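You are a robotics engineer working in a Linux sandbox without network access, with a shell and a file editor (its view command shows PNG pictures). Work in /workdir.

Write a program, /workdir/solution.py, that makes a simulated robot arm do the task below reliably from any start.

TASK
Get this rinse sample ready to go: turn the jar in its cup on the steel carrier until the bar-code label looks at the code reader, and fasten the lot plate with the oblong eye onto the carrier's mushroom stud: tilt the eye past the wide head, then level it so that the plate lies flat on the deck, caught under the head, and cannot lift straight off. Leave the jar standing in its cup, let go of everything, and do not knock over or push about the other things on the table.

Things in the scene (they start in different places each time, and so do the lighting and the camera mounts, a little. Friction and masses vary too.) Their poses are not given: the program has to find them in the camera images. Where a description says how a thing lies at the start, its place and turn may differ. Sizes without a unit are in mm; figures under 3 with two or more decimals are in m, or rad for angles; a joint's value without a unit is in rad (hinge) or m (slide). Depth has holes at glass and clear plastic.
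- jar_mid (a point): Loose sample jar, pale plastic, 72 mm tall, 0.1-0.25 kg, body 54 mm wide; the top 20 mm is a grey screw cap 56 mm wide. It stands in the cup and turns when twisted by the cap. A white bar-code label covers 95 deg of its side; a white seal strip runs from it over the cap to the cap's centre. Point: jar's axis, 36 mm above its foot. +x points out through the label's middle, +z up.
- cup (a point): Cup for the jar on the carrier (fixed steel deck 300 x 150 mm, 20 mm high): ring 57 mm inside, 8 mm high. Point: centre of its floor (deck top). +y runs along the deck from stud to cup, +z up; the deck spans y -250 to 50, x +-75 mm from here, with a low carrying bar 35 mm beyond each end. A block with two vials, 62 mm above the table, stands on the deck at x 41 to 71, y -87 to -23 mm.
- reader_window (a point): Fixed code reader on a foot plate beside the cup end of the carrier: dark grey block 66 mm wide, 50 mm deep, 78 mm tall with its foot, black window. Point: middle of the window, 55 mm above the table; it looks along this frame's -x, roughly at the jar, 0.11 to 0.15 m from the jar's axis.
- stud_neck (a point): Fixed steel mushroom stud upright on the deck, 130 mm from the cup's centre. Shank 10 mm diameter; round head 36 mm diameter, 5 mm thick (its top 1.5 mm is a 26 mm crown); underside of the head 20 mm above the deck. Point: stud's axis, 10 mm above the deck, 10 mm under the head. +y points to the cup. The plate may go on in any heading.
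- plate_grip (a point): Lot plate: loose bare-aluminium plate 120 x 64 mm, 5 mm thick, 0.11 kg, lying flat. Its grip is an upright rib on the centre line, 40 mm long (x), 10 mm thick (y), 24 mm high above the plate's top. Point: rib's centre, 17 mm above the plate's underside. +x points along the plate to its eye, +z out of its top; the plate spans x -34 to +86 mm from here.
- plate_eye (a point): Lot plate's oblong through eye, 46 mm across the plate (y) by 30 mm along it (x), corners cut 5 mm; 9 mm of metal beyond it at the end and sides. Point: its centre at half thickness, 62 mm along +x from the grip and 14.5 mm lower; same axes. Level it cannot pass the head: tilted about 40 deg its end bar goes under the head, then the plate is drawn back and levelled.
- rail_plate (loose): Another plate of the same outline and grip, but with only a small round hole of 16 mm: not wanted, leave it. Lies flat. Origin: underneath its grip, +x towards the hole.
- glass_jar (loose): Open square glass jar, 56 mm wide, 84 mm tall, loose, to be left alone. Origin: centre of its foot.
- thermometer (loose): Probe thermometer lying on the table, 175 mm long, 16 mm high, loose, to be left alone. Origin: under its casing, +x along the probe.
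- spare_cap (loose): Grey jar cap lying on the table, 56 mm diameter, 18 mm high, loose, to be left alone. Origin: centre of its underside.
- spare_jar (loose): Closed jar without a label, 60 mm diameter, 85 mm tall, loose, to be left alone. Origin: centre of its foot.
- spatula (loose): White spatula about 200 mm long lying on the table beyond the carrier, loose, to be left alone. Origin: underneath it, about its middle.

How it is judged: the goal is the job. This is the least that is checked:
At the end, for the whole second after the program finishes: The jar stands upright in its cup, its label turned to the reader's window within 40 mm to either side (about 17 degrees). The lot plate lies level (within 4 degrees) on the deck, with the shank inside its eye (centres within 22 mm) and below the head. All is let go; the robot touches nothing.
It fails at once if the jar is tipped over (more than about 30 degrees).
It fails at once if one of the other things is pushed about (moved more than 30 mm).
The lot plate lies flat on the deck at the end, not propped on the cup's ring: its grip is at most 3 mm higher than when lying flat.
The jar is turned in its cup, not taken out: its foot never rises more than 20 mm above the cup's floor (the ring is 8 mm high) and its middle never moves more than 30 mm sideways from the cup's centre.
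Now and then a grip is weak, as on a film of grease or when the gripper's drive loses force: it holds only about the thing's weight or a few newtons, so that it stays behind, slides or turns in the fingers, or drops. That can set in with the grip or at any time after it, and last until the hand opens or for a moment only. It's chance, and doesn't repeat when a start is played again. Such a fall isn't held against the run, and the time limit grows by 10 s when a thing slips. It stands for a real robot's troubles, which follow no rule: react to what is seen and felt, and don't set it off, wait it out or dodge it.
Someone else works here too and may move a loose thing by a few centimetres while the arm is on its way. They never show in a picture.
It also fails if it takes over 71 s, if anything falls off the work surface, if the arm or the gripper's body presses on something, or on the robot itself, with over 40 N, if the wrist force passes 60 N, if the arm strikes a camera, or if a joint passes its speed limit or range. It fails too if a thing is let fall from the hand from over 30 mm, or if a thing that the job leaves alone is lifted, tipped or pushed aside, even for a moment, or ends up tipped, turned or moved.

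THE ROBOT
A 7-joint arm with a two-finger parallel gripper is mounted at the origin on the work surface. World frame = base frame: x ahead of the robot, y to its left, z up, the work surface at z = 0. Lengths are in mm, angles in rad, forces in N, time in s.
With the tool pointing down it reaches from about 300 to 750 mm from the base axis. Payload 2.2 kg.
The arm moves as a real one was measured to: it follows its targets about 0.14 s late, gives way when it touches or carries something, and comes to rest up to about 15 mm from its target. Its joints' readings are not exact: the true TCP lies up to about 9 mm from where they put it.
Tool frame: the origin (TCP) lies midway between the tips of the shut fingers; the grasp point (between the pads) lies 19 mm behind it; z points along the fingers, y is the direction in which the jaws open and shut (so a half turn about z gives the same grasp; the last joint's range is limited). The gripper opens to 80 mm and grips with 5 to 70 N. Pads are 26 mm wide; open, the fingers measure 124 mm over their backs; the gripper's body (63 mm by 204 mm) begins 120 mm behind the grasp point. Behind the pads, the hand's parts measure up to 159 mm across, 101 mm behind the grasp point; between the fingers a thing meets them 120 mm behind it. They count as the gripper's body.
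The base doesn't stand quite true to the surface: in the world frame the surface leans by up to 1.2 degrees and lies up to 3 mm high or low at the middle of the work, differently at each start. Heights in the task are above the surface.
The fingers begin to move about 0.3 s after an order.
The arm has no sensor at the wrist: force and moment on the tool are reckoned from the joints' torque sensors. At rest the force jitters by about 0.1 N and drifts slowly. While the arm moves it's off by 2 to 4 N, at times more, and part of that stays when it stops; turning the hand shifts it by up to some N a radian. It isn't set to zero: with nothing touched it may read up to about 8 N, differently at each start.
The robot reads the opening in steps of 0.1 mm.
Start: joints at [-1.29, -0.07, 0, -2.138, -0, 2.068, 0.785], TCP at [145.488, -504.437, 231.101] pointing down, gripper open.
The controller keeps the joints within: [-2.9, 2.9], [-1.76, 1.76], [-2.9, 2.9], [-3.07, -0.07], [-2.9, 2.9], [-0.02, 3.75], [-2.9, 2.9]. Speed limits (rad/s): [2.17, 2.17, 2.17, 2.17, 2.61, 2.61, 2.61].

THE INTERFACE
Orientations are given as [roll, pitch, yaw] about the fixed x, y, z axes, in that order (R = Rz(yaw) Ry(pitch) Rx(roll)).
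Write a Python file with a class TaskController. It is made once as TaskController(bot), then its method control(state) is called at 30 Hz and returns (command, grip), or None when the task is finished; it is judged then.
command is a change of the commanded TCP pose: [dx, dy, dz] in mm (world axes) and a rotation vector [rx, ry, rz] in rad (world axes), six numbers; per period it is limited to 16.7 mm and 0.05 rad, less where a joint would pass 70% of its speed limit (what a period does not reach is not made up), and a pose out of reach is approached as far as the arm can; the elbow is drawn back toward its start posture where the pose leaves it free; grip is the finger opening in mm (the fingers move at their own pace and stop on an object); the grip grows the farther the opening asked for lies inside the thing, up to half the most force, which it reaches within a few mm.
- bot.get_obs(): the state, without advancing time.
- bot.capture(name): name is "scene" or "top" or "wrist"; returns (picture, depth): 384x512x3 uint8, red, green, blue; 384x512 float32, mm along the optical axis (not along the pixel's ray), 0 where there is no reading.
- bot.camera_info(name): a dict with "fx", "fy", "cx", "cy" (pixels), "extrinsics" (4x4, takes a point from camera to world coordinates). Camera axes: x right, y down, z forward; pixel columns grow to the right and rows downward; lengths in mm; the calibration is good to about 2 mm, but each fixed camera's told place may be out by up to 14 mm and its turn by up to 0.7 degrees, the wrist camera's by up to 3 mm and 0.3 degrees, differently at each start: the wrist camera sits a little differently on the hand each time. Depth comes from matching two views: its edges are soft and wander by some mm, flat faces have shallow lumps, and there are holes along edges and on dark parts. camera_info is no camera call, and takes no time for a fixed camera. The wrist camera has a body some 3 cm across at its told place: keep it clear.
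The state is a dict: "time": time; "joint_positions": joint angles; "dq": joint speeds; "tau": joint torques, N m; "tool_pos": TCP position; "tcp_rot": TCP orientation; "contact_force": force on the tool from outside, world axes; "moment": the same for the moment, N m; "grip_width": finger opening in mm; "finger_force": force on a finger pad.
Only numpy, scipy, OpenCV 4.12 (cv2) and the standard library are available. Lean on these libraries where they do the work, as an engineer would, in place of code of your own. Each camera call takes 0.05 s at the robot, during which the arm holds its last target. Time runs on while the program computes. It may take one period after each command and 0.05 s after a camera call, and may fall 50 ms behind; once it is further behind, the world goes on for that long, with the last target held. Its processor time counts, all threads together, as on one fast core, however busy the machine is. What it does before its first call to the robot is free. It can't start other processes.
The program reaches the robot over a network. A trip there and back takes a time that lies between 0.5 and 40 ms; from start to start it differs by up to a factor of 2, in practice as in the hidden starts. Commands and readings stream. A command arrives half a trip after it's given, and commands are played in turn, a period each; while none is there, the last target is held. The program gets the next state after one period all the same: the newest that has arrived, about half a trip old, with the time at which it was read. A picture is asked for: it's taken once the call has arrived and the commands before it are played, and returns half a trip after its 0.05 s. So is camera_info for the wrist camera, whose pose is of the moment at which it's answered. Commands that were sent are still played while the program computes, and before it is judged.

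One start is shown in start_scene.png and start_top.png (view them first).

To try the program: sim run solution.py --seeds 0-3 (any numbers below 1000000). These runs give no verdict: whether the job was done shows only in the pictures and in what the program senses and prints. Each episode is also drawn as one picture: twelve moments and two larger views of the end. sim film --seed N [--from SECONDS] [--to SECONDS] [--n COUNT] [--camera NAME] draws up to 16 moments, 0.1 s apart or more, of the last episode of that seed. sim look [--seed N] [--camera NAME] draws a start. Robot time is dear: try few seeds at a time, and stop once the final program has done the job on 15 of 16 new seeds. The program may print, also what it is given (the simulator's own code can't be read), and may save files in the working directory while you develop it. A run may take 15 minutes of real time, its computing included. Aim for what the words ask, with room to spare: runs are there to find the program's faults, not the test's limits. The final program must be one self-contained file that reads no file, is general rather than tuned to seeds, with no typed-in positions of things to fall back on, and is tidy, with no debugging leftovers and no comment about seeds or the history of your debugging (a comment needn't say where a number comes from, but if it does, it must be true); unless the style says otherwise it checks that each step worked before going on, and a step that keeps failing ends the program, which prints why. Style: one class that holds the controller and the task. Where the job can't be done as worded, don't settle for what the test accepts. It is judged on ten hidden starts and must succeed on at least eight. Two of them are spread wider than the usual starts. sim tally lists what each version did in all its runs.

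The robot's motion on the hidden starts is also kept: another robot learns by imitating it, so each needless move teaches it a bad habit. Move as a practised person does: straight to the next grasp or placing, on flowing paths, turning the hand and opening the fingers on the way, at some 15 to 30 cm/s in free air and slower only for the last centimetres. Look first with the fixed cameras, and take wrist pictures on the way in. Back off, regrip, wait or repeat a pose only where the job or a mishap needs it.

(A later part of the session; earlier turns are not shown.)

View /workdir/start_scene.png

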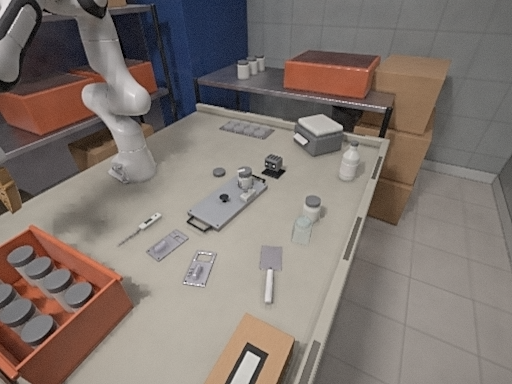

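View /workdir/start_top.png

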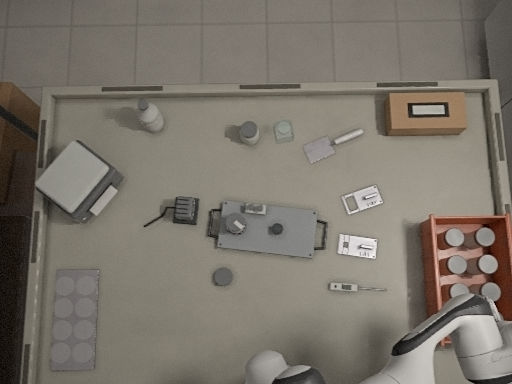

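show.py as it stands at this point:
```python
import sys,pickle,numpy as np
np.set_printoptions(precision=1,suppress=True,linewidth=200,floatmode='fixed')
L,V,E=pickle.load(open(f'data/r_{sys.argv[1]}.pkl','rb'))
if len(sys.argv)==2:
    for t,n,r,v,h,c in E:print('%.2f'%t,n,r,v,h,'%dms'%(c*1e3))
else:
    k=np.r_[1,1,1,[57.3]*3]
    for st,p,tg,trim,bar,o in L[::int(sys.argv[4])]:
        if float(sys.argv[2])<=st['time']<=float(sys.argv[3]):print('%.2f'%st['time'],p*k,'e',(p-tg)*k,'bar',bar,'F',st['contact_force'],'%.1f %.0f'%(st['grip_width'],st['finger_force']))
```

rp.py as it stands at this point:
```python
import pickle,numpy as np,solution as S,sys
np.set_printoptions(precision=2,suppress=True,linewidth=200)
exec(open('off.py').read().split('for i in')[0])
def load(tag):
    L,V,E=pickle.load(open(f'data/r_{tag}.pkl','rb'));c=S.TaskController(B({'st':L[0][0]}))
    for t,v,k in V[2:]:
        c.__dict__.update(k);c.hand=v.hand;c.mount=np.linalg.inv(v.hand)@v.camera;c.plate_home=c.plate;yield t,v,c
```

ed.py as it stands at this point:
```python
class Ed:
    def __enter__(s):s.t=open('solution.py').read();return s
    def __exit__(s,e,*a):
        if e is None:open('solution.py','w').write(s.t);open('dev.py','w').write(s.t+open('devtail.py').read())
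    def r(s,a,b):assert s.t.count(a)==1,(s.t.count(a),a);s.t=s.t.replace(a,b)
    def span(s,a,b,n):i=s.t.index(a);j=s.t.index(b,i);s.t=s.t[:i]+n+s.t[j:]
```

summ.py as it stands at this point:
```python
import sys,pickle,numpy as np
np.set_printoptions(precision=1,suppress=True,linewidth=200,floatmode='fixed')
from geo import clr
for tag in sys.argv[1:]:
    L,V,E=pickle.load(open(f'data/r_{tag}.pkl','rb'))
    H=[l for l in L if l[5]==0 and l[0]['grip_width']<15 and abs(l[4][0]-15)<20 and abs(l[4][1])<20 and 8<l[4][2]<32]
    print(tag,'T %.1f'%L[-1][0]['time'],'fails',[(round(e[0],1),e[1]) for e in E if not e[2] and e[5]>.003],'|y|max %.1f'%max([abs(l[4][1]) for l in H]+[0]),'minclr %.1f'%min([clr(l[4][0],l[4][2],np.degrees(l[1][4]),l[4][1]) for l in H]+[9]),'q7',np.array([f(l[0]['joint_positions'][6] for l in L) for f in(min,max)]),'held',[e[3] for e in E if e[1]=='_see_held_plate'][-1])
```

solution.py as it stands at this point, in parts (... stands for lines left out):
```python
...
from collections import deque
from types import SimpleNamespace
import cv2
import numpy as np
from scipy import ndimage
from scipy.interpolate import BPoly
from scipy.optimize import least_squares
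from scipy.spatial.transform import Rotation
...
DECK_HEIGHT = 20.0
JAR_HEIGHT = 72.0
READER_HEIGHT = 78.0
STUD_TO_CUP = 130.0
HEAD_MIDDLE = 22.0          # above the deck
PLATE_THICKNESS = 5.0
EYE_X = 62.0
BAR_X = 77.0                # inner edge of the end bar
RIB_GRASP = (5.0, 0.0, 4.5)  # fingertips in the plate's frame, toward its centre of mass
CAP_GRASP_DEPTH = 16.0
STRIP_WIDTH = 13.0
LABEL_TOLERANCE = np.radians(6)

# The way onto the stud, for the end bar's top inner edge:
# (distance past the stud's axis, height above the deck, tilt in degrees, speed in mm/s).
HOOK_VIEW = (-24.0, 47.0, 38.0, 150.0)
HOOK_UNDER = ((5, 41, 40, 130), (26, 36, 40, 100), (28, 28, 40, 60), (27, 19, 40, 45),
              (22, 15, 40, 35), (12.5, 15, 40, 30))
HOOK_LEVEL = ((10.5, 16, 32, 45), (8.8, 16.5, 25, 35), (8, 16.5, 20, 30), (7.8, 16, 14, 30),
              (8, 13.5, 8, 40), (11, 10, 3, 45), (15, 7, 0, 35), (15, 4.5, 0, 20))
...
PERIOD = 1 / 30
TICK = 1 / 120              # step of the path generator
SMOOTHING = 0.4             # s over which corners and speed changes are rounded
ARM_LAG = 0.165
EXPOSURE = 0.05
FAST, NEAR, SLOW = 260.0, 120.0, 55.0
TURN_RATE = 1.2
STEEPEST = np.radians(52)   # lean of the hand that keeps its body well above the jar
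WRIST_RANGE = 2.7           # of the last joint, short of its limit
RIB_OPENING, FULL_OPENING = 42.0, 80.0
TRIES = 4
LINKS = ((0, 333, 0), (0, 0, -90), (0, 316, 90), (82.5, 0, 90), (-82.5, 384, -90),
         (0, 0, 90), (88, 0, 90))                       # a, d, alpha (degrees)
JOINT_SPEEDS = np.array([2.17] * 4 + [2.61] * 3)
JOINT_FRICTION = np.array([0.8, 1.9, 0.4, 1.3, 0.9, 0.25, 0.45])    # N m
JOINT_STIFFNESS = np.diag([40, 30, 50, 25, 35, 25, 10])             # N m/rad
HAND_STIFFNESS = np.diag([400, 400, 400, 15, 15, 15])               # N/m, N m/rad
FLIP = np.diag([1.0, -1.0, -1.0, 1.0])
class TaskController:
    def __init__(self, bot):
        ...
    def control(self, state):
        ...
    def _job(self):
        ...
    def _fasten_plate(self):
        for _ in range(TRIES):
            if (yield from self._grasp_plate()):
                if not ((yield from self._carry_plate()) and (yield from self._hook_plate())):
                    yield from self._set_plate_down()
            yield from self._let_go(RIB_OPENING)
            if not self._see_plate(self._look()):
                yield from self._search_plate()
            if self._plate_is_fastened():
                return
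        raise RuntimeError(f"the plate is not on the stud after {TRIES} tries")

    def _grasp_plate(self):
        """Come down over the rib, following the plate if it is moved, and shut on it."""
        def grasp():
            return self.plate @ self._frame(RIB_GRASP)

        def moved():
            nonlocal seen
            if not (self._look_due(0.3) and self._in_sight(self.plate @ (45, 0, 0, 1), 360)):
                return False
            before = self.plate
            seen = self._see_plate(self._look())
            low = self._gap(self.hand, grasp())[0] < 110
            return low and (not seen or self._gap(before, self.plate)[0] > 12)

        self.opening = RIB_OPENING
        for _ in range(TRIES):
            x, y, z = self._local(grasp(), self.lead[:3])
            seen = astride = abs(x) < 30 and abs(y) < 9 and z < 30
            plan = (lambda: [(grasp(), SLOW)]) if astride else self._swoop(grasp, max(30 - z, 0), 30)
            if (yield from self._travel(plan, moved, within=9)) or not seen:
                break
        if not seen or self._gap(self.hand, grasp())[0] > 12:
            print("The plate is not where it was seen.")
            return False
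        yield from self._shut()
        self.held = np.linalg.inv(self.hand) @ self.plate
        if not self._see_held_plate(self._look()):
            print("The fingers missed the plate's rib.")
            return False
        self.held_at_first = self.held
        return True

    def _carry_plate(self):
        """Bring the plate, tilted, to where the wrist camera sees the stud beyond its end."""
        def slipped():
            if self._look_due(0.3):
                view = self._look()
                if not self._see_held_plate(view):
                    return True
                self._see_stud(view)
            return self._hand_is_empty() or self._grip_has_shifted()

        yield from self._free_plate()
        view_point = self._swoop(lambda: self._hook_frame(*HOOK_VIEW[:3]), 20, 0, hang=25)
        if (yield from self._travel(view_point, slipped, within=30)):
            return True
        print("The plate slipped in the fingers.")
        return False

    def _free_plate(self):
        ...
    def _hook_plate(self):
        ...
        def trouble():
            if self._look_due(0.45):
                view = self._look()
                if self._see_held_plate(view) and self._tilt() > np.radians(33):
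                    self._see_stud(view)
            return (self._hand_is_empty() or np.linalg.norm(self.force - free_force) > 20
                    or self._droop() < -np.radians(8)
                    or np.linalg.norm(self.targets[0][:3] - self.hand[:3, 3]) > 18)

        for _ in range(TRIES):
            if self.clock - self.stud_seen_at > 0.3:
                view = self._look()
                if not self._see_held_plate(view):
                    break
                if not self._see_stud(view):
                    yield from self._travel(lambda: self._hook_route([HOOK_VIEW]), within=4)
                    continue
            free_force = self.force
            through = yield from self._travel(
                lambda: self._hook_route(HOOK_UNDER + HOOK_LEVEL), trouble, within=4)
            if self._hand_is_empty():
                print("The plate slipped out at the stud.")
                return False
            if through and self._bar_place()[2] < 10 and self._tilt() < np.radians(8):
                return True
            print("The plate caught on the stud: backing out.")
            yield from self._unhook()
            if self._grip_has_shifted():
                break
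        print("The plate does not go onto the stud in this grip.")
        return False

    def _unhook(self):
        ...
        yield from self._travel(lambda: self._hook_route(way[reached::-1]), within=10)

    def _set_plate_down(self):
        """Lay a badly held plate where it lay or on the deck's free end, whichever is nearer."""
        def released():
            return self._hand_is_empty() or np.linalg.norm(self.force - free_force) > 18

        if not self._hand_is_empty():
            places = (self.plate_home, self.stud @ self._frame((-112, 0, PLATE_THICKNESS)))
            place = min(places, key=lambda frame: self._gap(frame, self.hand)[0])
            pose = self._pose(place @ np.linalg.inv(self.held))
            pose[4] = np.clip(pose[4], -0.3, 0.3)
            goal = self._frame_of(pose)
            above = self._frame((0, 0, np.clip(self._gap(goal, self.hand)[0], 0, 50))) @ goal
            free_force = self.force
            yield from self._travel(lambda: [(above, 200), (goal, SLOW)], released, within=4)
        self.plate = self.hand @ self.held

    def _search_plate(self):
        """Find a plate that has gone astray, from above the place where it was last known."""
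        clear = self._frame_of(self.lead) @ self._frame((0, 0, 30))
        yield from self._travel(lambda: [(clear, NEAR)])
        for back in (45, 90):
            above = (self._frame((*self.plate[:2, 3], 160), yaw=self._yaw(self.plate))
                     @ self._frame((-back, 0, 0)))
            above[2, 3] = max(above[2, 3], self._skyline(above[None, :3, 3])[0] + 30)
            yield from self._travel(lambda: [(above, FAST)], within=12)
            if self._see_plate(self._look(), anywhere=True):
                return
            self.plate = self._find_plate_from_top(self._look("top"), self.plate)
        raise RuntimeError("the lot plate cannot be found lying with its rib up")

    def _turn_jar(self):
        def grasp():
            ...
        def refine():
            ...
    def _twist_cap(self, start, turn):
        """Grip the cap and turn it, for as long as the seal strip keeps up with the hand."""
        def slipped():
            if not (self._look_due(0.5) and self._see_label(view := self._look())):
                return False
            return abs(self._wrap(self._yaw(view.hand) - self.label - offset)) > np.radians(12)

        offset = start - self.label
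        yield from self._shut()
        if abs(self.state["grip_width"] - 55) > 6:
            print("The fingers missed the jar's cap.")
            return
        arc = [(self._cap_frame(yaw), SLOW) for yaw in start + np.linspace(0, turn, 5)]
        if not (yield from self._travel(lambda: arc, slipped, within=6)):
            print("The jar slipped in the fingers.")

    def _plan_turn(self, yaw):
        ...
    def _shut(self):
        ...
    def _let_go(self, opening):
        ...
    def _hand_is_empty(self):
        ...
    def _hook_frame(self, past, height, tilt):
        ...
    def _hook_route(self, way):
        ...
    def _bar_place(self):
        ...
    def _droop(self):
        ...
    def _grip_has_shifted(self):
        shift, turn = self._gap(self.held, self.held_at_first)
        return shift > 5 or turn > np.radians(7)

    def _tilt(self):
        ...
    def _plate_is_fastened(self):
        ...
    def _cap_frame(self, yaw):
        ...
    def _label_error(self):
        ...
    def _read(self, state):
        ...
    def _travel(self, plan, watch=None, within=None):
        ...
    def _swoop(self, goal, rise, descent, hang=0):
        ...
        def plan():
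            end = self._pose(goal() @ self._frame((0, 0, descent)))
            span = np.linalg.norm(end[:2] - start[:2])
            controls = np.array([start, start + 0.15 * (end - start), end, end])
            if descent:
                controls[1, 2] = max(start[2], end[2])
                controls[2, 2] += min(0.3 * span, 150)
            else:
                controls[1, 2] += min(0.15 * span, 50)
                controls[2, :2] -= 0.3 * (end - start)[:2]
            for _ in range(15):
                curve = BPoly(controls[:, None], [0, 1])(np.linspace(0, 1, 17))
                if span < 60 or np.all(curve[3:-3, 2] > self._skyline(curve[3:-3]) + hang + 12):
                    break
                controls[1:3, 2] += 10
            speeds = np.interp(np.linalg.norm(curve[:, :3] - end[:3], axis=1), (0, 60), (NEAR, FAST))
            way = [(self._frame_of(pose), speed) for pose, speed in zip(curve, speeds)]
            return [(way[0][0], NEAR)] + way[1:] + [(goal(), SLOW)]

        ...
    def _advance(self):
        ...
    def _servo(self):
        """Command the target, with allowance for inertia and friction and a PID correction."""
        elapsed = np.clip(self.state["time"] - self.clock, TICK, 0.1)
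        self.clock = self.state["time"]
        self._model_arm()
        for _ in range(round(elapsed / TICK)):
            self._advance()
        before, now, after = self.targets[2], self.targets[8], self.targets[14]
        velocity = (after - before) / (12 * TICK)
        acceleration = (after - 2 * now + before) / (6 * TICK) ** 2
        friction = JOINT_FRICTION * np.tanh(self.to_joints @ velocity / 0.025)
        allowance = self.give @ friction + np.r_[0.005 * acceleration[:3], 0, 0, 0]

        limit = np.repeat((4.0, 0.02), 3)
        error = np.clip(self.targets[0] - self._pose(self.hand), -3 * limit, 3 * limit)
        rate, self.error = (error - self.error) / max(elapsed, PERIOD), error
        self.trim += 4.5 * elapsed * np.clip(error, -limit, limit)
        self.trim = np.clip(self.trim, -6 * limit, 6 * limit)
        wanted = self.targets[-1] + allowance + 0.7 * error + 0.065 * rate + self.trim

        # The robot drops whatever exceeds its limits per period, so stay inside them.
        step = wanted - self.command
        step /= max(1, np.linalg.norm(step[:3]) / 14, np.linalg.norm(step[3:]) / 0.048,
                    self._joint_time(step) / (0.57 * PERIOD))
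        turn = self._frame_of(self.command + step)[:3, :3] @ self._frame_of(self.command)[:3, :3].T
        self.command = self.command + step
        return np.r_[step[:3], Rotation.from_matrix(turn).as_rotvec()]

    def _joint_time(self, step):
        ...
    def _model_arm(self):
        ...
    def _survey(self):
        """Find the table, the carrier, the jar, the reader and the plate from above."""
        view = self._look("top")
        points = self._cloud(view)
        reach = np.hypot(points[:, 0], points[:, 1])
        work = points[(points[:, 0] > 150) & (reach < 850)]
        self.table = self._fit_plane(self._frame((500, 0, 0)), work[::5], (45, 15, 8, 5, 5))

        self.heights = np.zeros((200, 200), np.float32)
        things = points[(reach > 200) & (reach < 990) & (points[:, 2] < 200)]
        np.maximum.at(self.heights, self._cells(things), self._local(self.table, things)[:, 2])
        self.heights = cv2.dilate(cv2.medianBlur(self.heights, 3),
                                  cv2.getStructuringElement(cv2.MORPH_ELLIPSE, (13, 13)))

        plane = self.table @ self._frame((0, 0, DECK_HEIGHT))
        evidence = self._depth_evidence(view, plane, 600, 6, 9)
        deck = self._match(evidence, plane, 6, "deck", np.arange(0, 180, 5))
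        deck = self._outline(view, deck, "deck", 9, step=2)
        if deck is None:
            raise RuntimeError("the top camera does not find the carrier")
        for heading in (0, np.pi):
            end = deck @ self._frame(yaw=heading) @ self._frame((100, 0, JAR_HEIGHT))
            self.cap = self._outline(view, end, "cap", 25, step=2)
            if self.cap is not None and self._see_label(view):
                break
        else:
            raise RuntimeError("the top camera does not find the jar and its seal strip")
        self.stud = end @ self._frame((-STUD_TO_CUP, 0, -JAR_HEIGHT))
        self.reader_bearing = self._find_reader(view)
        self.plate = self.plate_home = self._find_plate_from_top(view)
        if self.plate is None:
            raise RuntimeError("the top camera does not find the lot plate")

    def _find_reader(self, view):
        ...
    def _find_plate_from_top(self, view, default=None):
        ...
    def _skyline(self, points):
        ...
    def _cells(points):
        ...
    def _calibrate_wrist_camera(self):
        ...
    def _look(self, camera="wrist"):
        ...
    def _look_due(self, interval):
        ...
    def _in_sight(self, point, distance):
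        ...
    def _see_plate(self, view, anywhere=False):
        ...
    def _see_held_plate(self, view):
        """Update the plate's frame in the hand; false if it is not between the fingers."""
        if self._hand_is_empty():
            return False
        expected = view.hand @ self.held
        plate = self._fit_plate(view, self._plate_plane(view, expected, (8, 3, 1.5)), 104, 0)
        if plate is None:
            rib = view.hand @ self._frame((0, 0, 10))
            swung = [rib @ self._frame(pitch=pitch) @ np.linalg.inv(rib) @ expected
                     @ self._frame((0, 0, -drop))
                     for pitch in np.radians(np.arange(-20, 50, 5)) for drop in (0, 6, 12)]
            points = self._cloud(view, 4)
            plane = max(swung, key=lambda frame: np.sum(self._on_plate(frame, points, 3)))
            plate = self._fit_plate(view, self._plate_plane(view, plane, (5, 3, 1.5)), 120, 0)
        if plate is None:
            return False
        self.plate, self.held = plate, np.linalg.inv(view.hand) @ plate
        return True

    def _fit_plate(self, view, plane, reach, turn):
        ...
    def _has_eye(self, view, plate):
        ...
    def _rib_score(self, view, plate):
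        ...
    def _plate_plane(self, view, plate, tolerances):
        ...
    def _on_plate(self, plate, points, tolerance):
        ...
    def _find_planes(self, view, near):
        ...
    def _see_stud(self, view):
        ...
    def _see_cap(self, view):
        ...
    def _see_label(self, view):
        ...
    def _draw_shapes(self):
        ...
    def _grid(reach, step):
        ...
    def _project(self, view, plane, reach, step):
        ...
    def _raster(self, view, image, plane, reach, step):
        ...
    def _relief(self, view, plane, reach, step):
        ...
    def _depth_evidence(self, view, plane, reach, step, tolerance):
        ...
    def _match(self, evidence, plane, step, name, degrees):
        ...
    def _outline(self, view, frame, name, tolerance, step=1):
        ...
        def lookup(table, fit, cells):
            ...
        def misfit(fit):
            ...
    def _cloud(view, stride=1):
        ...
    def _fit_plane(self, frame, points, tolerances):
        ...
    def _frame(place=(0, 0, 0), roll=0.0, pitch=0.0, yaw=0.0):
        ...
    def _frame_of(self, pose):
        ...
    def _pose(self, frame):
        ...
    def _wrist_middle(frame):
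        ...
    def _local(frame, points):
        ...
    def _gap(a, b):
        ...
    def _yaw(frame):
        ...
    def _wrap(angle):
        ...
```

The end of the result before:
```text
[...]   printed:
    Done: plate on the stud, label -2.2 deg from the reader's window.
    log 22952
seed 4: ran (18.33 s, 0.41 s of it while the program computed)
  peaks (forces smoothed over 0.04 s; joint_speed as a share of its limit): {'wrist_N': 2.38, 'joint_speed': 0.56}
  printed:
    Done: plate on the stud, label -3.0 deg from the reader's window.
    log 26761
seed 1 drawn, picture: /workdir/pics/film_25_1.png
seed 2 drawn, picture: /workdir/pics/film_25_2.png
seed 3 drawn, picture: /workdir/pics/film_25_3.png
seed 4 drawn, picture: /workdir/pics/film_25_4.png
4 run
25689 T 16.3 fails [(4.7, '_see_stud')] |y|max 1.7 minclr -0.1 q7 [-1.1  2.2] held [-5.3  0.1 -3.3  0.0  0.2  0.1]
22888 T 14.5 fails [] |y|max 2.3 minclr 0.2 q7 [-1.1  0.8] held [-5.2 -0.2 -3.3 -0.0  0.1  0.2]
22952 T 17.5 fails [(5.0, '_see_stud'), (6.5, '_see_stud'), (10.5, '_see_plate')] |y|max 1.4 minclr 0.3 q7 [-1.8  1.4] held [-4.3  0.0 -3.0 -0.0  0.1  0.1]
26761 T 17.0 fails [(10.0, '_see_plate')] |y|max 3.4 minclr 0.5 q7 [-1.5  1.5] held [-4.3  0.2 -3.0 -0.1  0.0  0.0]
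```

```bash
cd /workdir; python3 show.py 22952 4.8 10.6 4;python3 - <<'E'
from rp import *
import cv2
ims=[]
for tag,T in((22952,(6.5,10.5)),(26761,(10.0,))):
  for t,v,c in load(tag):
    if min(abs(t-x) for x in T)<.06:
        p=c._plate_plane(v,c.plate,(4,1.5));print(t,c._pose(c.plate),c._pose(p),c._pose(v.hand@c.held))
        e=c._depth_evidence(v,p,100,1,2.5) if t>9 else c._depth_evidence(v,c.stud@c._frame((0,0,22)),100,1,7);ims.append((np.nan_to_num(e)*120+128).astype('u1'))
cv2.imwrite('pics/a.png',cv2.resize(np.hstack(ims),None,fx=2,fy=2,interpolation=0))
L,V,E=pickle.load(open('data/r_22952.pkl','rb'))
for l in L[110:180:5]:print(l[0]['time'],l[0]['dq'],l[3])
E
```

View /workdir/pics/a.png

```text
4.82 [ 434.0 -315.9    7.8   -1.1    0.9  110.9] e [ 0.1  0.2 -0.1 -0.1  0.0 -0.2] bar [-334.4   71.5  -12.8] F [-2.6 -0.4 -0.4] 7.9 35
5.00 [ 433.7 -311.9   22.6   -1.2    1.3  110.4] e [-0.5  2.0  0.3 -0.2  0.2 -0.6] bar [-330.4   70.8    1.5] F [-1.8 -4.0 -2.7] 7.9 35
5.13 [ 436.6 -301.4   38.8   -0.7    3.2  109.7] e [ 1.2 -3.2 -3.0  0.3 -0.1 -0.2] bar [-320.1   66.2   15.3] F [-1.8 -5.3 -3.1] 7.9 35
5.27 [ 442.5 -274.4   58.5   -0.6    7.4  108.0] e [ 4.7 -4.1 -1.1  0.4  0.1 -0.1] bar [-293.7   55.9   29.6] F [-1.8 -2.8 -2.0] 7.9 35
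5.45 [ 440.4 -226.8   78.2   -0.9   12.7  105.6] e [-0.7  3.4  2.1  0.2 -0.5  0.5] bar [-246.9   51.7   42.8] F [-0.3 -2.0  0.0] 7.9 35
5.58 [ 436.2 -210.1   84.9   -1.0   15.9  104.1] e [-6.9 -5.1  1.2  0.1 -1.0  0.7] bar [-230.7   52.6   45.7] F [-1.8 -2.7 -1.3] 7.9 35
5.77 [ 439.7 -184.3   88.5   -1.2   19.6  101.7] e [-5.8 -8.1 -2.3 -0.2 -1.2  0.3] bar [-206.2   44.2   44.7] F [-1.7 -3.3 -0.9] 7.9 35
5.90 [ 442.8 -162.8   91.1   -1.1   21.8  100.6] e [-4.4 -6.3 -3.7 -0.0 -1.7  0.6] bar [-185.8   38.4   44.8] F [-1.4 -2.8 -1.6] 7.9 35
6.03 [ 442.0 -142.9   95.3   -0.8   25.1   99.1] e [-6.8 -7.1 -3.1  0.3 -1.1  0.3] bar [-167.6   35.9   45.2] F [-2.9 -2.8 -1.8] 7.9 35
6.22 [ 448.2 -107.0  108.7   -1.2   30.7   96.9] e [-3.2 -3.7  5.5 -0.1  0.6 -0.1] bar [-135.7   24.2   52.4] F [-3.2 -1.9 -0.4] 7.9 35
6.35 [452.7 -78.8 115.5  -1.6  34.2  95.0] e [-1.1 -3.9  9.2 -0.5  1.1 -0.6] bar [-110.3   15.8   55.5] F [-3.4 -3.4 -0.8] 7.9 35
6.53 [459.8 -21.8 112.1  -1.4  37.2  93.6] e [ 2.6 12.1  2.6 -0.4  0.8 -0.5] bar [-56.3   3.7  49.1] F [-2.2  1.7  1.7] 7.9 35
6.72 [462.3   2.7 108.6  -0.9  38.4  93.0] e [ 2.7  6.7 -2.1  0.1  0.5 -0.4] bar [-46.5   4.5  41.6] F [-1.6 -2.6 -0.8] 7.9 35
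6.85 [464.2  18.9 109.5  -1.1  38.6  92.8] e [ 3.6  8.5 -1.3  0.1  0.3 -0.3] bar [-30.7   1.3  42.2] F [-2.7 -2.2 -1.2] 7.9 35
6.98 [464.4  32.2 111.1  -1.6  39.3  92.7] e [ 3.1  7.9  0.5 -0.2  0.5 -0.1] bar [-18.0   0.1  43.1] F [-0.8 -3.5  0.5] 7.9 35
7.17 [464.2  52.0 110.9  -2.1  40.1  92.6] e [ 1.8  3.5  1.2 -0.4  0.4  0.0] bar [ 0.3 -0.5 41.9] F [-1.3 -2.2 -0.5] 7.9 35
7.31 [462.3  66.5 108.0  -1.9  40.0  92.4] e [-0.0  3.1  0.3 -0.1  0.0 -0.1] bar [14.9  0.4 39.1] F [-3.6 -1.5 -2.9] 7.9 35
7.44 [463.0  77.1 103.5  -2.1  40.0  92.4] e [ 1.0  2.6 -0.3 -0.1  0.1  0.0] bar [25.5 -0.9 34.5] F [-3.9 -1.8 -1.6] 7.9 35
7.58 [462.3  79.8  97.4  -1.9  40.1  92.4] e [ 0.2  1.0 -0.2  0.1  0.2  0.0] bar [28.1 -0.2 28.3] F [-0.7 -3.5  0.0] 7.9 35
7.76 [462.3  78.5  89.0  -1.8  39.8  92.2] e [-0.0  0.3 -0.4  0.3 -0.1 -0.1] bar [26.8  0.2 20.0] F [-2.3 -0.8 -0.7] 7.9 35
7.89 [461.7  74.8  84.1  -1.7  39.7  92.1] e [-0.9 -0.8 -1.6  0.5 -0.2 -0.1] bar [23.2  1.1 15.2] F [-2.2 -2.5 -0.9] 7.9 35
8.03 [461.7  71.1  82.1  -1.8  39.7  92.0] e [-1.1 -0.8 -2.1  0.5 -0.2  0.0] bar [19.6  1.3 13.2] F [-1.9 -1.3  0.6] 7.9 35
8.21 [462.7  66.2  84.8  -2.3  39.5  92.0] e [-0.4 -0.3  0.9  0.0 -0.1  0.1] bar [14.6  0.1 16.2] F [-2.5 -2.5 -1.8] 7.9 35
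8.34 [462.9  64.7  82.0  -2.1  37.4  92.2] e [-0.6  2.5 -0.0  0.1 -0.2  0.1] bar [14.9  0.3 15.5] F [-2.8 -1.7 -0.3] 7.9 35
8.47 [464.1  60.1  78.3  -1.7  33.9  92.7] e [ 0.0  2.2 -0.2  0.2  0.2  0.1] bar [13.0 -0.2 15.3] F [-3.2 -0.8 -1.5] 7.9 35
8.61 [465.1  54.1  76.4  -1.7  30.1  92.9] e [ 0.5 -0.2  1.6 -0.0  0.2 -0.0] bar [ 9.7 -0.6 17.5] F [-1.1 -1.5 -1.2] 7.9 35
8.79 [463.8  49.8  72.4  -1.7  25.6  93.1] e [-1.2 -0.5  2.4 -0.1  0.3 -0.1] bar [ 8.4  1.2 18.5] F [-2.5 -1.4 -0.0] 7.7 27
8.93 [464.1  47.8  67.7  -1.6  22.3  93.2] e [-1.1 -0.2  1.2 -0.1  0.1  0.0] bar [ 8.3  1.2 17.6] F [-1.9 -2.1 -1.5] 7.8 25
9.06 [464.5  45.7  63.5  -1.5  19.2  93.3] e [-0.9 -0.5  0.5 -0.0 -0.1 -0.0] bar [ 7.7  0.9 17.0] F [-2.3 -0.4 -0.3] 7.8 25
9.24 [465.0  44.1  58.1  -1.5  15.4  93.4] e [-0.8 -0.2  0.4 -0.0  0.1  0.0] bar [ 7.7  0.8 16.0] F [-2.5 -2.7  0.7] 7.8 25
9.38 [465.2  45.0  53.2  -1.5  12.0  93.5] e [-0.7  1.7  0.0 -0.0 -0.2 -0.0] bar [ 9.8  0.6 15.3] F [-2.6 -1.8 -1.9] 7.8 25
9.51 [465.2  42.6  48.3  -1.5   8.9  93.3] e [-0.7 -0.1  0.5 -0.0 -0.1 -0.1] bar [ 8.2  0.5 14.3] F [-0.4 -2.5 -0.2] 7.8 25
9.64 [465.6  43.2  41.9  -1.5   5.8  93.3] e [-0.2  0.1 -0.4 -0.0 -0.0 -0.0] bar [ 9.5  0.2 11.7] F [-1.7 -1.3 -1.8] 7.8 25
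9.82 [466.0  45.1  33.9  -1.4   2.4  93.4] e [ 0.2 -0.1 -1.1  0.0  0.1 -0.1] bar [11.2 -0.3  8.0] F [-1.6 -2.6 -1.2] 7.8 25
9.96 [467.0  45.9  30.3  -1.5   0.8  93.6] e [ 1.1 -1.4 -0.6 -0.0  0.2  0.0] bar [12.1 -0.9  6.5] F [-2.5 -2.2  0.6] 7.8 25
10.09 [467.2  47.1  27.8  -1.5   0.0  93.7] e [ 1.2 -1.5 -0.3 -0.0  0.1  0.0] bar [13.3 -1.1  4.9] F [-2.0 -1.4 -1.5] 7.8 25
10.22 [467.4  47.2  27.7  -1.5  -0.0  93.7] e [ 1.4 -1.5  0.5 -0.1  0.1  0.0] bar [13.4 -1.3  4.8] F [-1.8 -2.2  0.2] 7.8 25
10.36 [467.4  47.2  27.7  -1.5  -0.0  93.7] e [ 1.4 -1.5  0.5 -0.1  0.1  0.0] bar [13.4 -1.3  4.8] F [-1.9 -2.3  0.3] 11.3 0
10.54 [467.4  47.4  27.7  -1.5  -0.0  93.7] e [ 1.3 -1.3  0.5 -0.1  0.1  0.0] bar [13.6 -1.2  4.8] F [-2.5 -1.7  0.5] 28.5 0
6.5333 [ 443.25 -135.5    97.94   -0.01    0.47    1.71] [ 443.25 -135.5    97.94   -0.01    0.47    1.71] [457.99 -41.09 113.6   -0.03   0.64   1.63]
10.475 [465.96  39.06  37.53  -0.03   0.09   1.63] [465.98  39.02  36.98  -0.07   0.08   1.63] [467.73  43.    24.66  -0.03   0.     1.64]
10.0167 [523.63 -65.42  38.51   0.     0.06   1.29] [523.61 -65.46  37.86  -0.04   0.08   1.29] [525.79 -61.06  29.71   0.     0.01   1.29]
4.2917 [ 0.04  0.   -0.03 -0.    0.    0.01  0.03] [-3.01  1.56  4.85 -0.    0.01 -0.01]
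4.4583 [ 0.04 -0.01 -0.04 -0.    0.01 -0.01  0.02] [-3.14  2.42  5.95 -0.    0.01 -0.01]
4.6833 [ 0.03 -0.01 -0.02 -0.01  0.03 -0.    0.  ] [-3.23  3.06  7.43 -0.01  0.01 -0.02]
4.85 [ 0.01 -0.16  0.   -0.06  0.09 -0.07  0.  ] [-3.18  3.01  7.85 -0.01  0.01 -0.02]
5.0667 [ 0.24 -0.4  -0.04 -0.24 -0.26 -0.    0.48] [-3.    1.59  7.75 -0.    0.01 -0.01]
5.2333 [ 0.52 -0.73  0.04 -0.7  -0.8   0.33  1.48] [-4.62  4.03  9.73 -0.01  0.01 -0.01]
5.45 [ 0.21 -0.53  0.21 -0.51 -0.71  0.08  1.2 ] [-6.83  3.17  8.65 -0.01  0.01 -0.01]
5.6167 [ 0.04 -0.2   0.3  -0.18 -0.84 -0.01  1.32] [-4.05  4.39  7.56 -0.01  0.02 -0.02]
5.8333 [ 0.2  -0.08  0.33 -0.   -0.38 -0.29  0.92] [-0.15  8.29  9.39 -0.01  0.04 -0.03]
6.0 [ 0.26 -0.09  0.43  0.02 -0.46 -0.56  1.17] [ 2.85 11.29 12.1  -0.01  0.06 -0.03]
6.2167 [ 0.4   0.04  0.4   0.24 -0.15 -0.66  0.86] [ 6.63 15.14 11.28 -0.02  0.06 -0.03]
6.3833 [ 0.64  0.56  0.38  0.57 -0.09 -1.06  1.03] [ 7.63 17.86  8.28 -0.01  0.04 -0.03]
6.65 [ 0.26  0.29 -0.01  0.28 -0.   -0.37  0.25] [ 5.01 13.67  6.57 -0.01  0.03 -0.02]
6.8167 [ 0.3   0.14 -0.    0.21  0.05 -0.22  0.16] [ 2.78 10.67  8.06 -0.01  0.02 -0.01]
```

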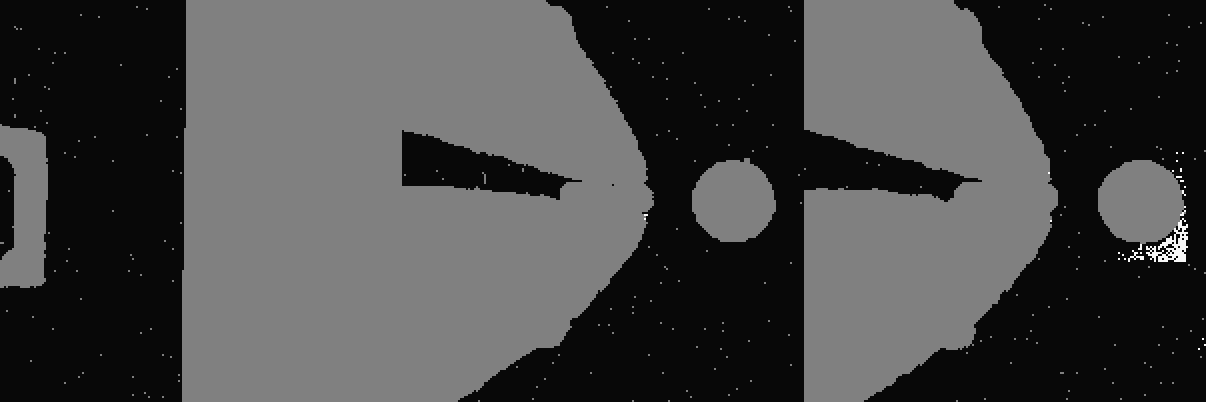

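```bash
cd /workdir; python3 - <<'E'
from ed import Ed
with Ed() as e:
    e.r('''                    yield from self._set_plate_down()
''','''                    yield from self._set_plate_down()
                self.plate = self.hand @ self.held
''')
    e.span('''        if not self._hand_is_empty():
            places''','    def _search_plate','''        if self._hand_is_empty():
            return
        places = (self.plate_home, self.stud @ self._frame((-112, 0, PLATE_THICKNESS)))
        place = min(places, key=lambda frame: self._gap(frame, self.hand)[0])
        pose = self._pose(place @ np.linalg.inv(self.held))
        pose[4] = np.clip(pose[4], -0.3, 0.3)
        goal = self._frame_of(pose)
        above = self._frame((0, 0, min(self._gap(goal, self.hand)[0], 50))) @ goal
        free_force = self.force
        yield from self._travel(lambda: [(above, 200), (goal, SLOW)], released, within=4)

''')
    e.r('''                controls[2, :2] -= 0.3 * (end - start)[:2]
''','''                controls[1, 4] = start[4]
                controls[2] -= (0.3, 0.3, 0, 0, 0.45, 0) * (end - start)
''')
    e.r('/ 0.47','/ 0.45');e.r('0.57 * PERIOD','0.54 * PERIOD')
    e.r('np.radians(6)','np.radians(7)')
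    e.span('''        def slipped():
            if not (self._look_due(0.5)''','        yield from self._shut()','''        def arc():
            creep = np.mean(lags[-2:])
            return [(self._cap_frame(yaw), SLOW) for yaw in start + np.linspace(0, turn + creep, 5)]

        def slipped():
            if self._look_due(0.5) and self._see_label(view := self._look()):
                lags.append(self._wrap(self._yaw(view.hand) - self.label - offset))
            return abs(lags[-1]) > np.radians(12)

        offset, lags = start - self.label, [0.0]
''')
    e.r('''        arc = [(self._cap_frame(yaw), SLOW) for yaw in start + np.linspace(0, turn, 5)]
''','')
    e.r('lambda: arc,','arc,')
E
python3 - <<'E'
from rp import *
for tag in(24095,25689,22888,22952,26761):
  E=pickle.load(open(f'data/r_{tag}.pkl','rb'))[2];rb=[e[3][1] for e in E if e[1]=='_see_label'][-1];T=[e[0] for e in E if e[1]=='_see_cap'];cap=[e[3] for e in E if e[1]=='_see_cap'][1]
  for t,v,c in load(tag):
    if t>=T[0]:
        p=c.cap@c._frame((150,0,-14));r=c._match(c._depth_evidence(v,p,140,2,8),p,2,'reader',np.arange(-45,46,5));r=c._outline(v,r,'reader',8)
        if r is not None:l=(r@(-25,0,0,1))[:2]-cap[:2];print(tag,round(t,1),np.array([rb,np.degrees(np.arctan2(l[1],l[0])),np.hypot(*l)]))
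E
sim run dev.py --seeds 5-10 | tee out.txt; python3 summ.py $(awk '/ log /{print $2}' out.txt)
```

```text
24095 12.6 [ 72.88  74.04 133.41]
24095 13.2 [ 72.88  74.91 132.43]
25689 12.6 [104.01 104.13 116.46]
25689 13.2 [104.01 103.74 116.08]
25689 13.7 [104.01 103.07 117.39]
25689 14.3 [104.01 102.85 116.06]
25689 15.6 [104.01 102.67 111.94]
22888 12.3 [ 81.12  82.77 129.41]
22888 12.9 [ 81.12  82.62 129.85]
22888 13.8 [ 81.12  81.87 130.97]
22952 13.4 [ 85.62  85.86 120.  ]
22952 14.7 [ 85.62  86.06 119.82]
22952 15.2 [ 85.62  86.12 119.42]
22952 15.8 [ 85.62  85.38 121.52]
22952 16.3 [ 85.62  84.95 120.55]
22952 16.8 [ 85.62  85.08 120.3 ]
26761 12.9 [ 65.09  66.   128.87]
26761 14.1 [ 65.09  66.31 128.7 ]
26761 15.2 [ 65.09  65.61 130.58]
26761 15.8 [ 65.09  65.4  129.38]
26761 16.3 [ 65.09  65.35 129.01]
seed 5: ran (16.15 s, 0.14 s of it while the program computed)
  peaks (forces smoothed over 0.04 s; joint_speed as a share of its limit): {'wrist_N': 2.75, 'joint_speed': 0.56}
  printed:
    Done: plate on the stud, label +0.7 deg from the reader's window.
    log 23845
seed 6: ran (21.35 s, 0.47 s of it while the program computed)
  peaks (forces smoothed over 0.04 s; joint_speed as a share of its limit): {'wrist_N': 3.98, 'joint_speed': 0.53}
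  printed:
    The plate slipped in the fingers.
    Done: plate on the stud, label +0.3 deg from the reader's window.
    log 24943
seed 7: ran (17.77 s, 0.13 s of it while the program computed)
  peaks (forces smoothed over 0.04 s; joint_speed as a share of its limit): {'wrist_N': 3.11, 'joint_speed': 0.56}
  printed:
    The plate caught on the stud: backing out.
    Done: plate on the stud, label -1.1 deg from the reader's window.
    log 19732
seed 8: ran (17.46 s, 0.18 s of it while the program computed)
  peaks (forces smoothed over 0.04 s; joint_speed as a share of its limit): {'wrist_N': 3.14, 'joint_speed': 0.52}; upsets: ['lot_plate was moved 16 mm at 1.7 s']
  printed:
    Done: plate on the stud, label -0.3 deg from the reader's window.
    log 24544
seed 9: ran (16.29 s, 0.14 s of it while the program computed)
  peaks (forces smoothed over 0.04 s; joint_speed as a share of its limit): {'wrist_N': 2.69, 'joint_speed': 0.52}; upsets: ['lot_plate was moved 22 mm at 2.3 s']
  printed:
    Done: plate on the stud, label +0.4 deg from the reader's window.
    log 27603
seed 10: ran (17.95 s, 0.16 s of it while the program computed)
  peaks (forces smoothed over 0.04 s; joint_speed as a share of its limit): {'wrist_N': 3.36, 'joint_speed': 0.58}
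  printed:
    The plate caught on the stud: backing out.
    Done: plate on the stud, label +1.7 deg from the reader's window.
    log 25346
seed 5 drawn, picture: /workdir/pics/film_31_5.png
seed 6 drawn, picture: /workdir/pics/film_31_6.png
seed 7 drawn, picture: /workdir/pics/film_31_7.png
seed 8 drawn, picture: /workdir/pics/film_31_8.png
seed 9 drawn, picture: /workdir/pics/film_31_9.png
seed 10 drawn, picture: /workdir/pics/film_31_10.png
6 run
23845 T 14.8 fails [] |y|max 2.5 minclr 0.2 q7 [-1.4  0.8] held [-5.1 -0.1 -3.0  0.0  0.3  0.0]
24943 T 20.1 fails [(5.5, '_see_plate')] |y|max 1.8 minclr -1.1 q7 [-1.6  1.8] held [-4.3  0.4 -4.4 -0.0 -0.1  0.0]
19732 T 16.5 fails [(5.4, '_see_stud')] |y|max 2.0 minclr -0.1 q7 [-1.9  0.8] held [-4.6 -0.2 -3.3 -0.1  0.1  0.4]
24544 T 16.1 fails [] |y|max 3.0 minclr 0.7 q7 [-1.3  1.8] held [-4.7 -0.2 -3.6 -0.2 -0.1 -0.0]
27603 T 15.0 fails [(5.5, '_see_stud')] |y|max 2.3 minclr -0.8 q7 [-2.0  0.8] held [-4.8  0.3 -4.1 -0.1  0.0  0.0]
25346 T 16.6 fails [] |y|max 2.2 minclr 0.0 q7 [-1.9  0.8] held [-5.3  0.0 -3.4  0.1  0.3  0.2]
```

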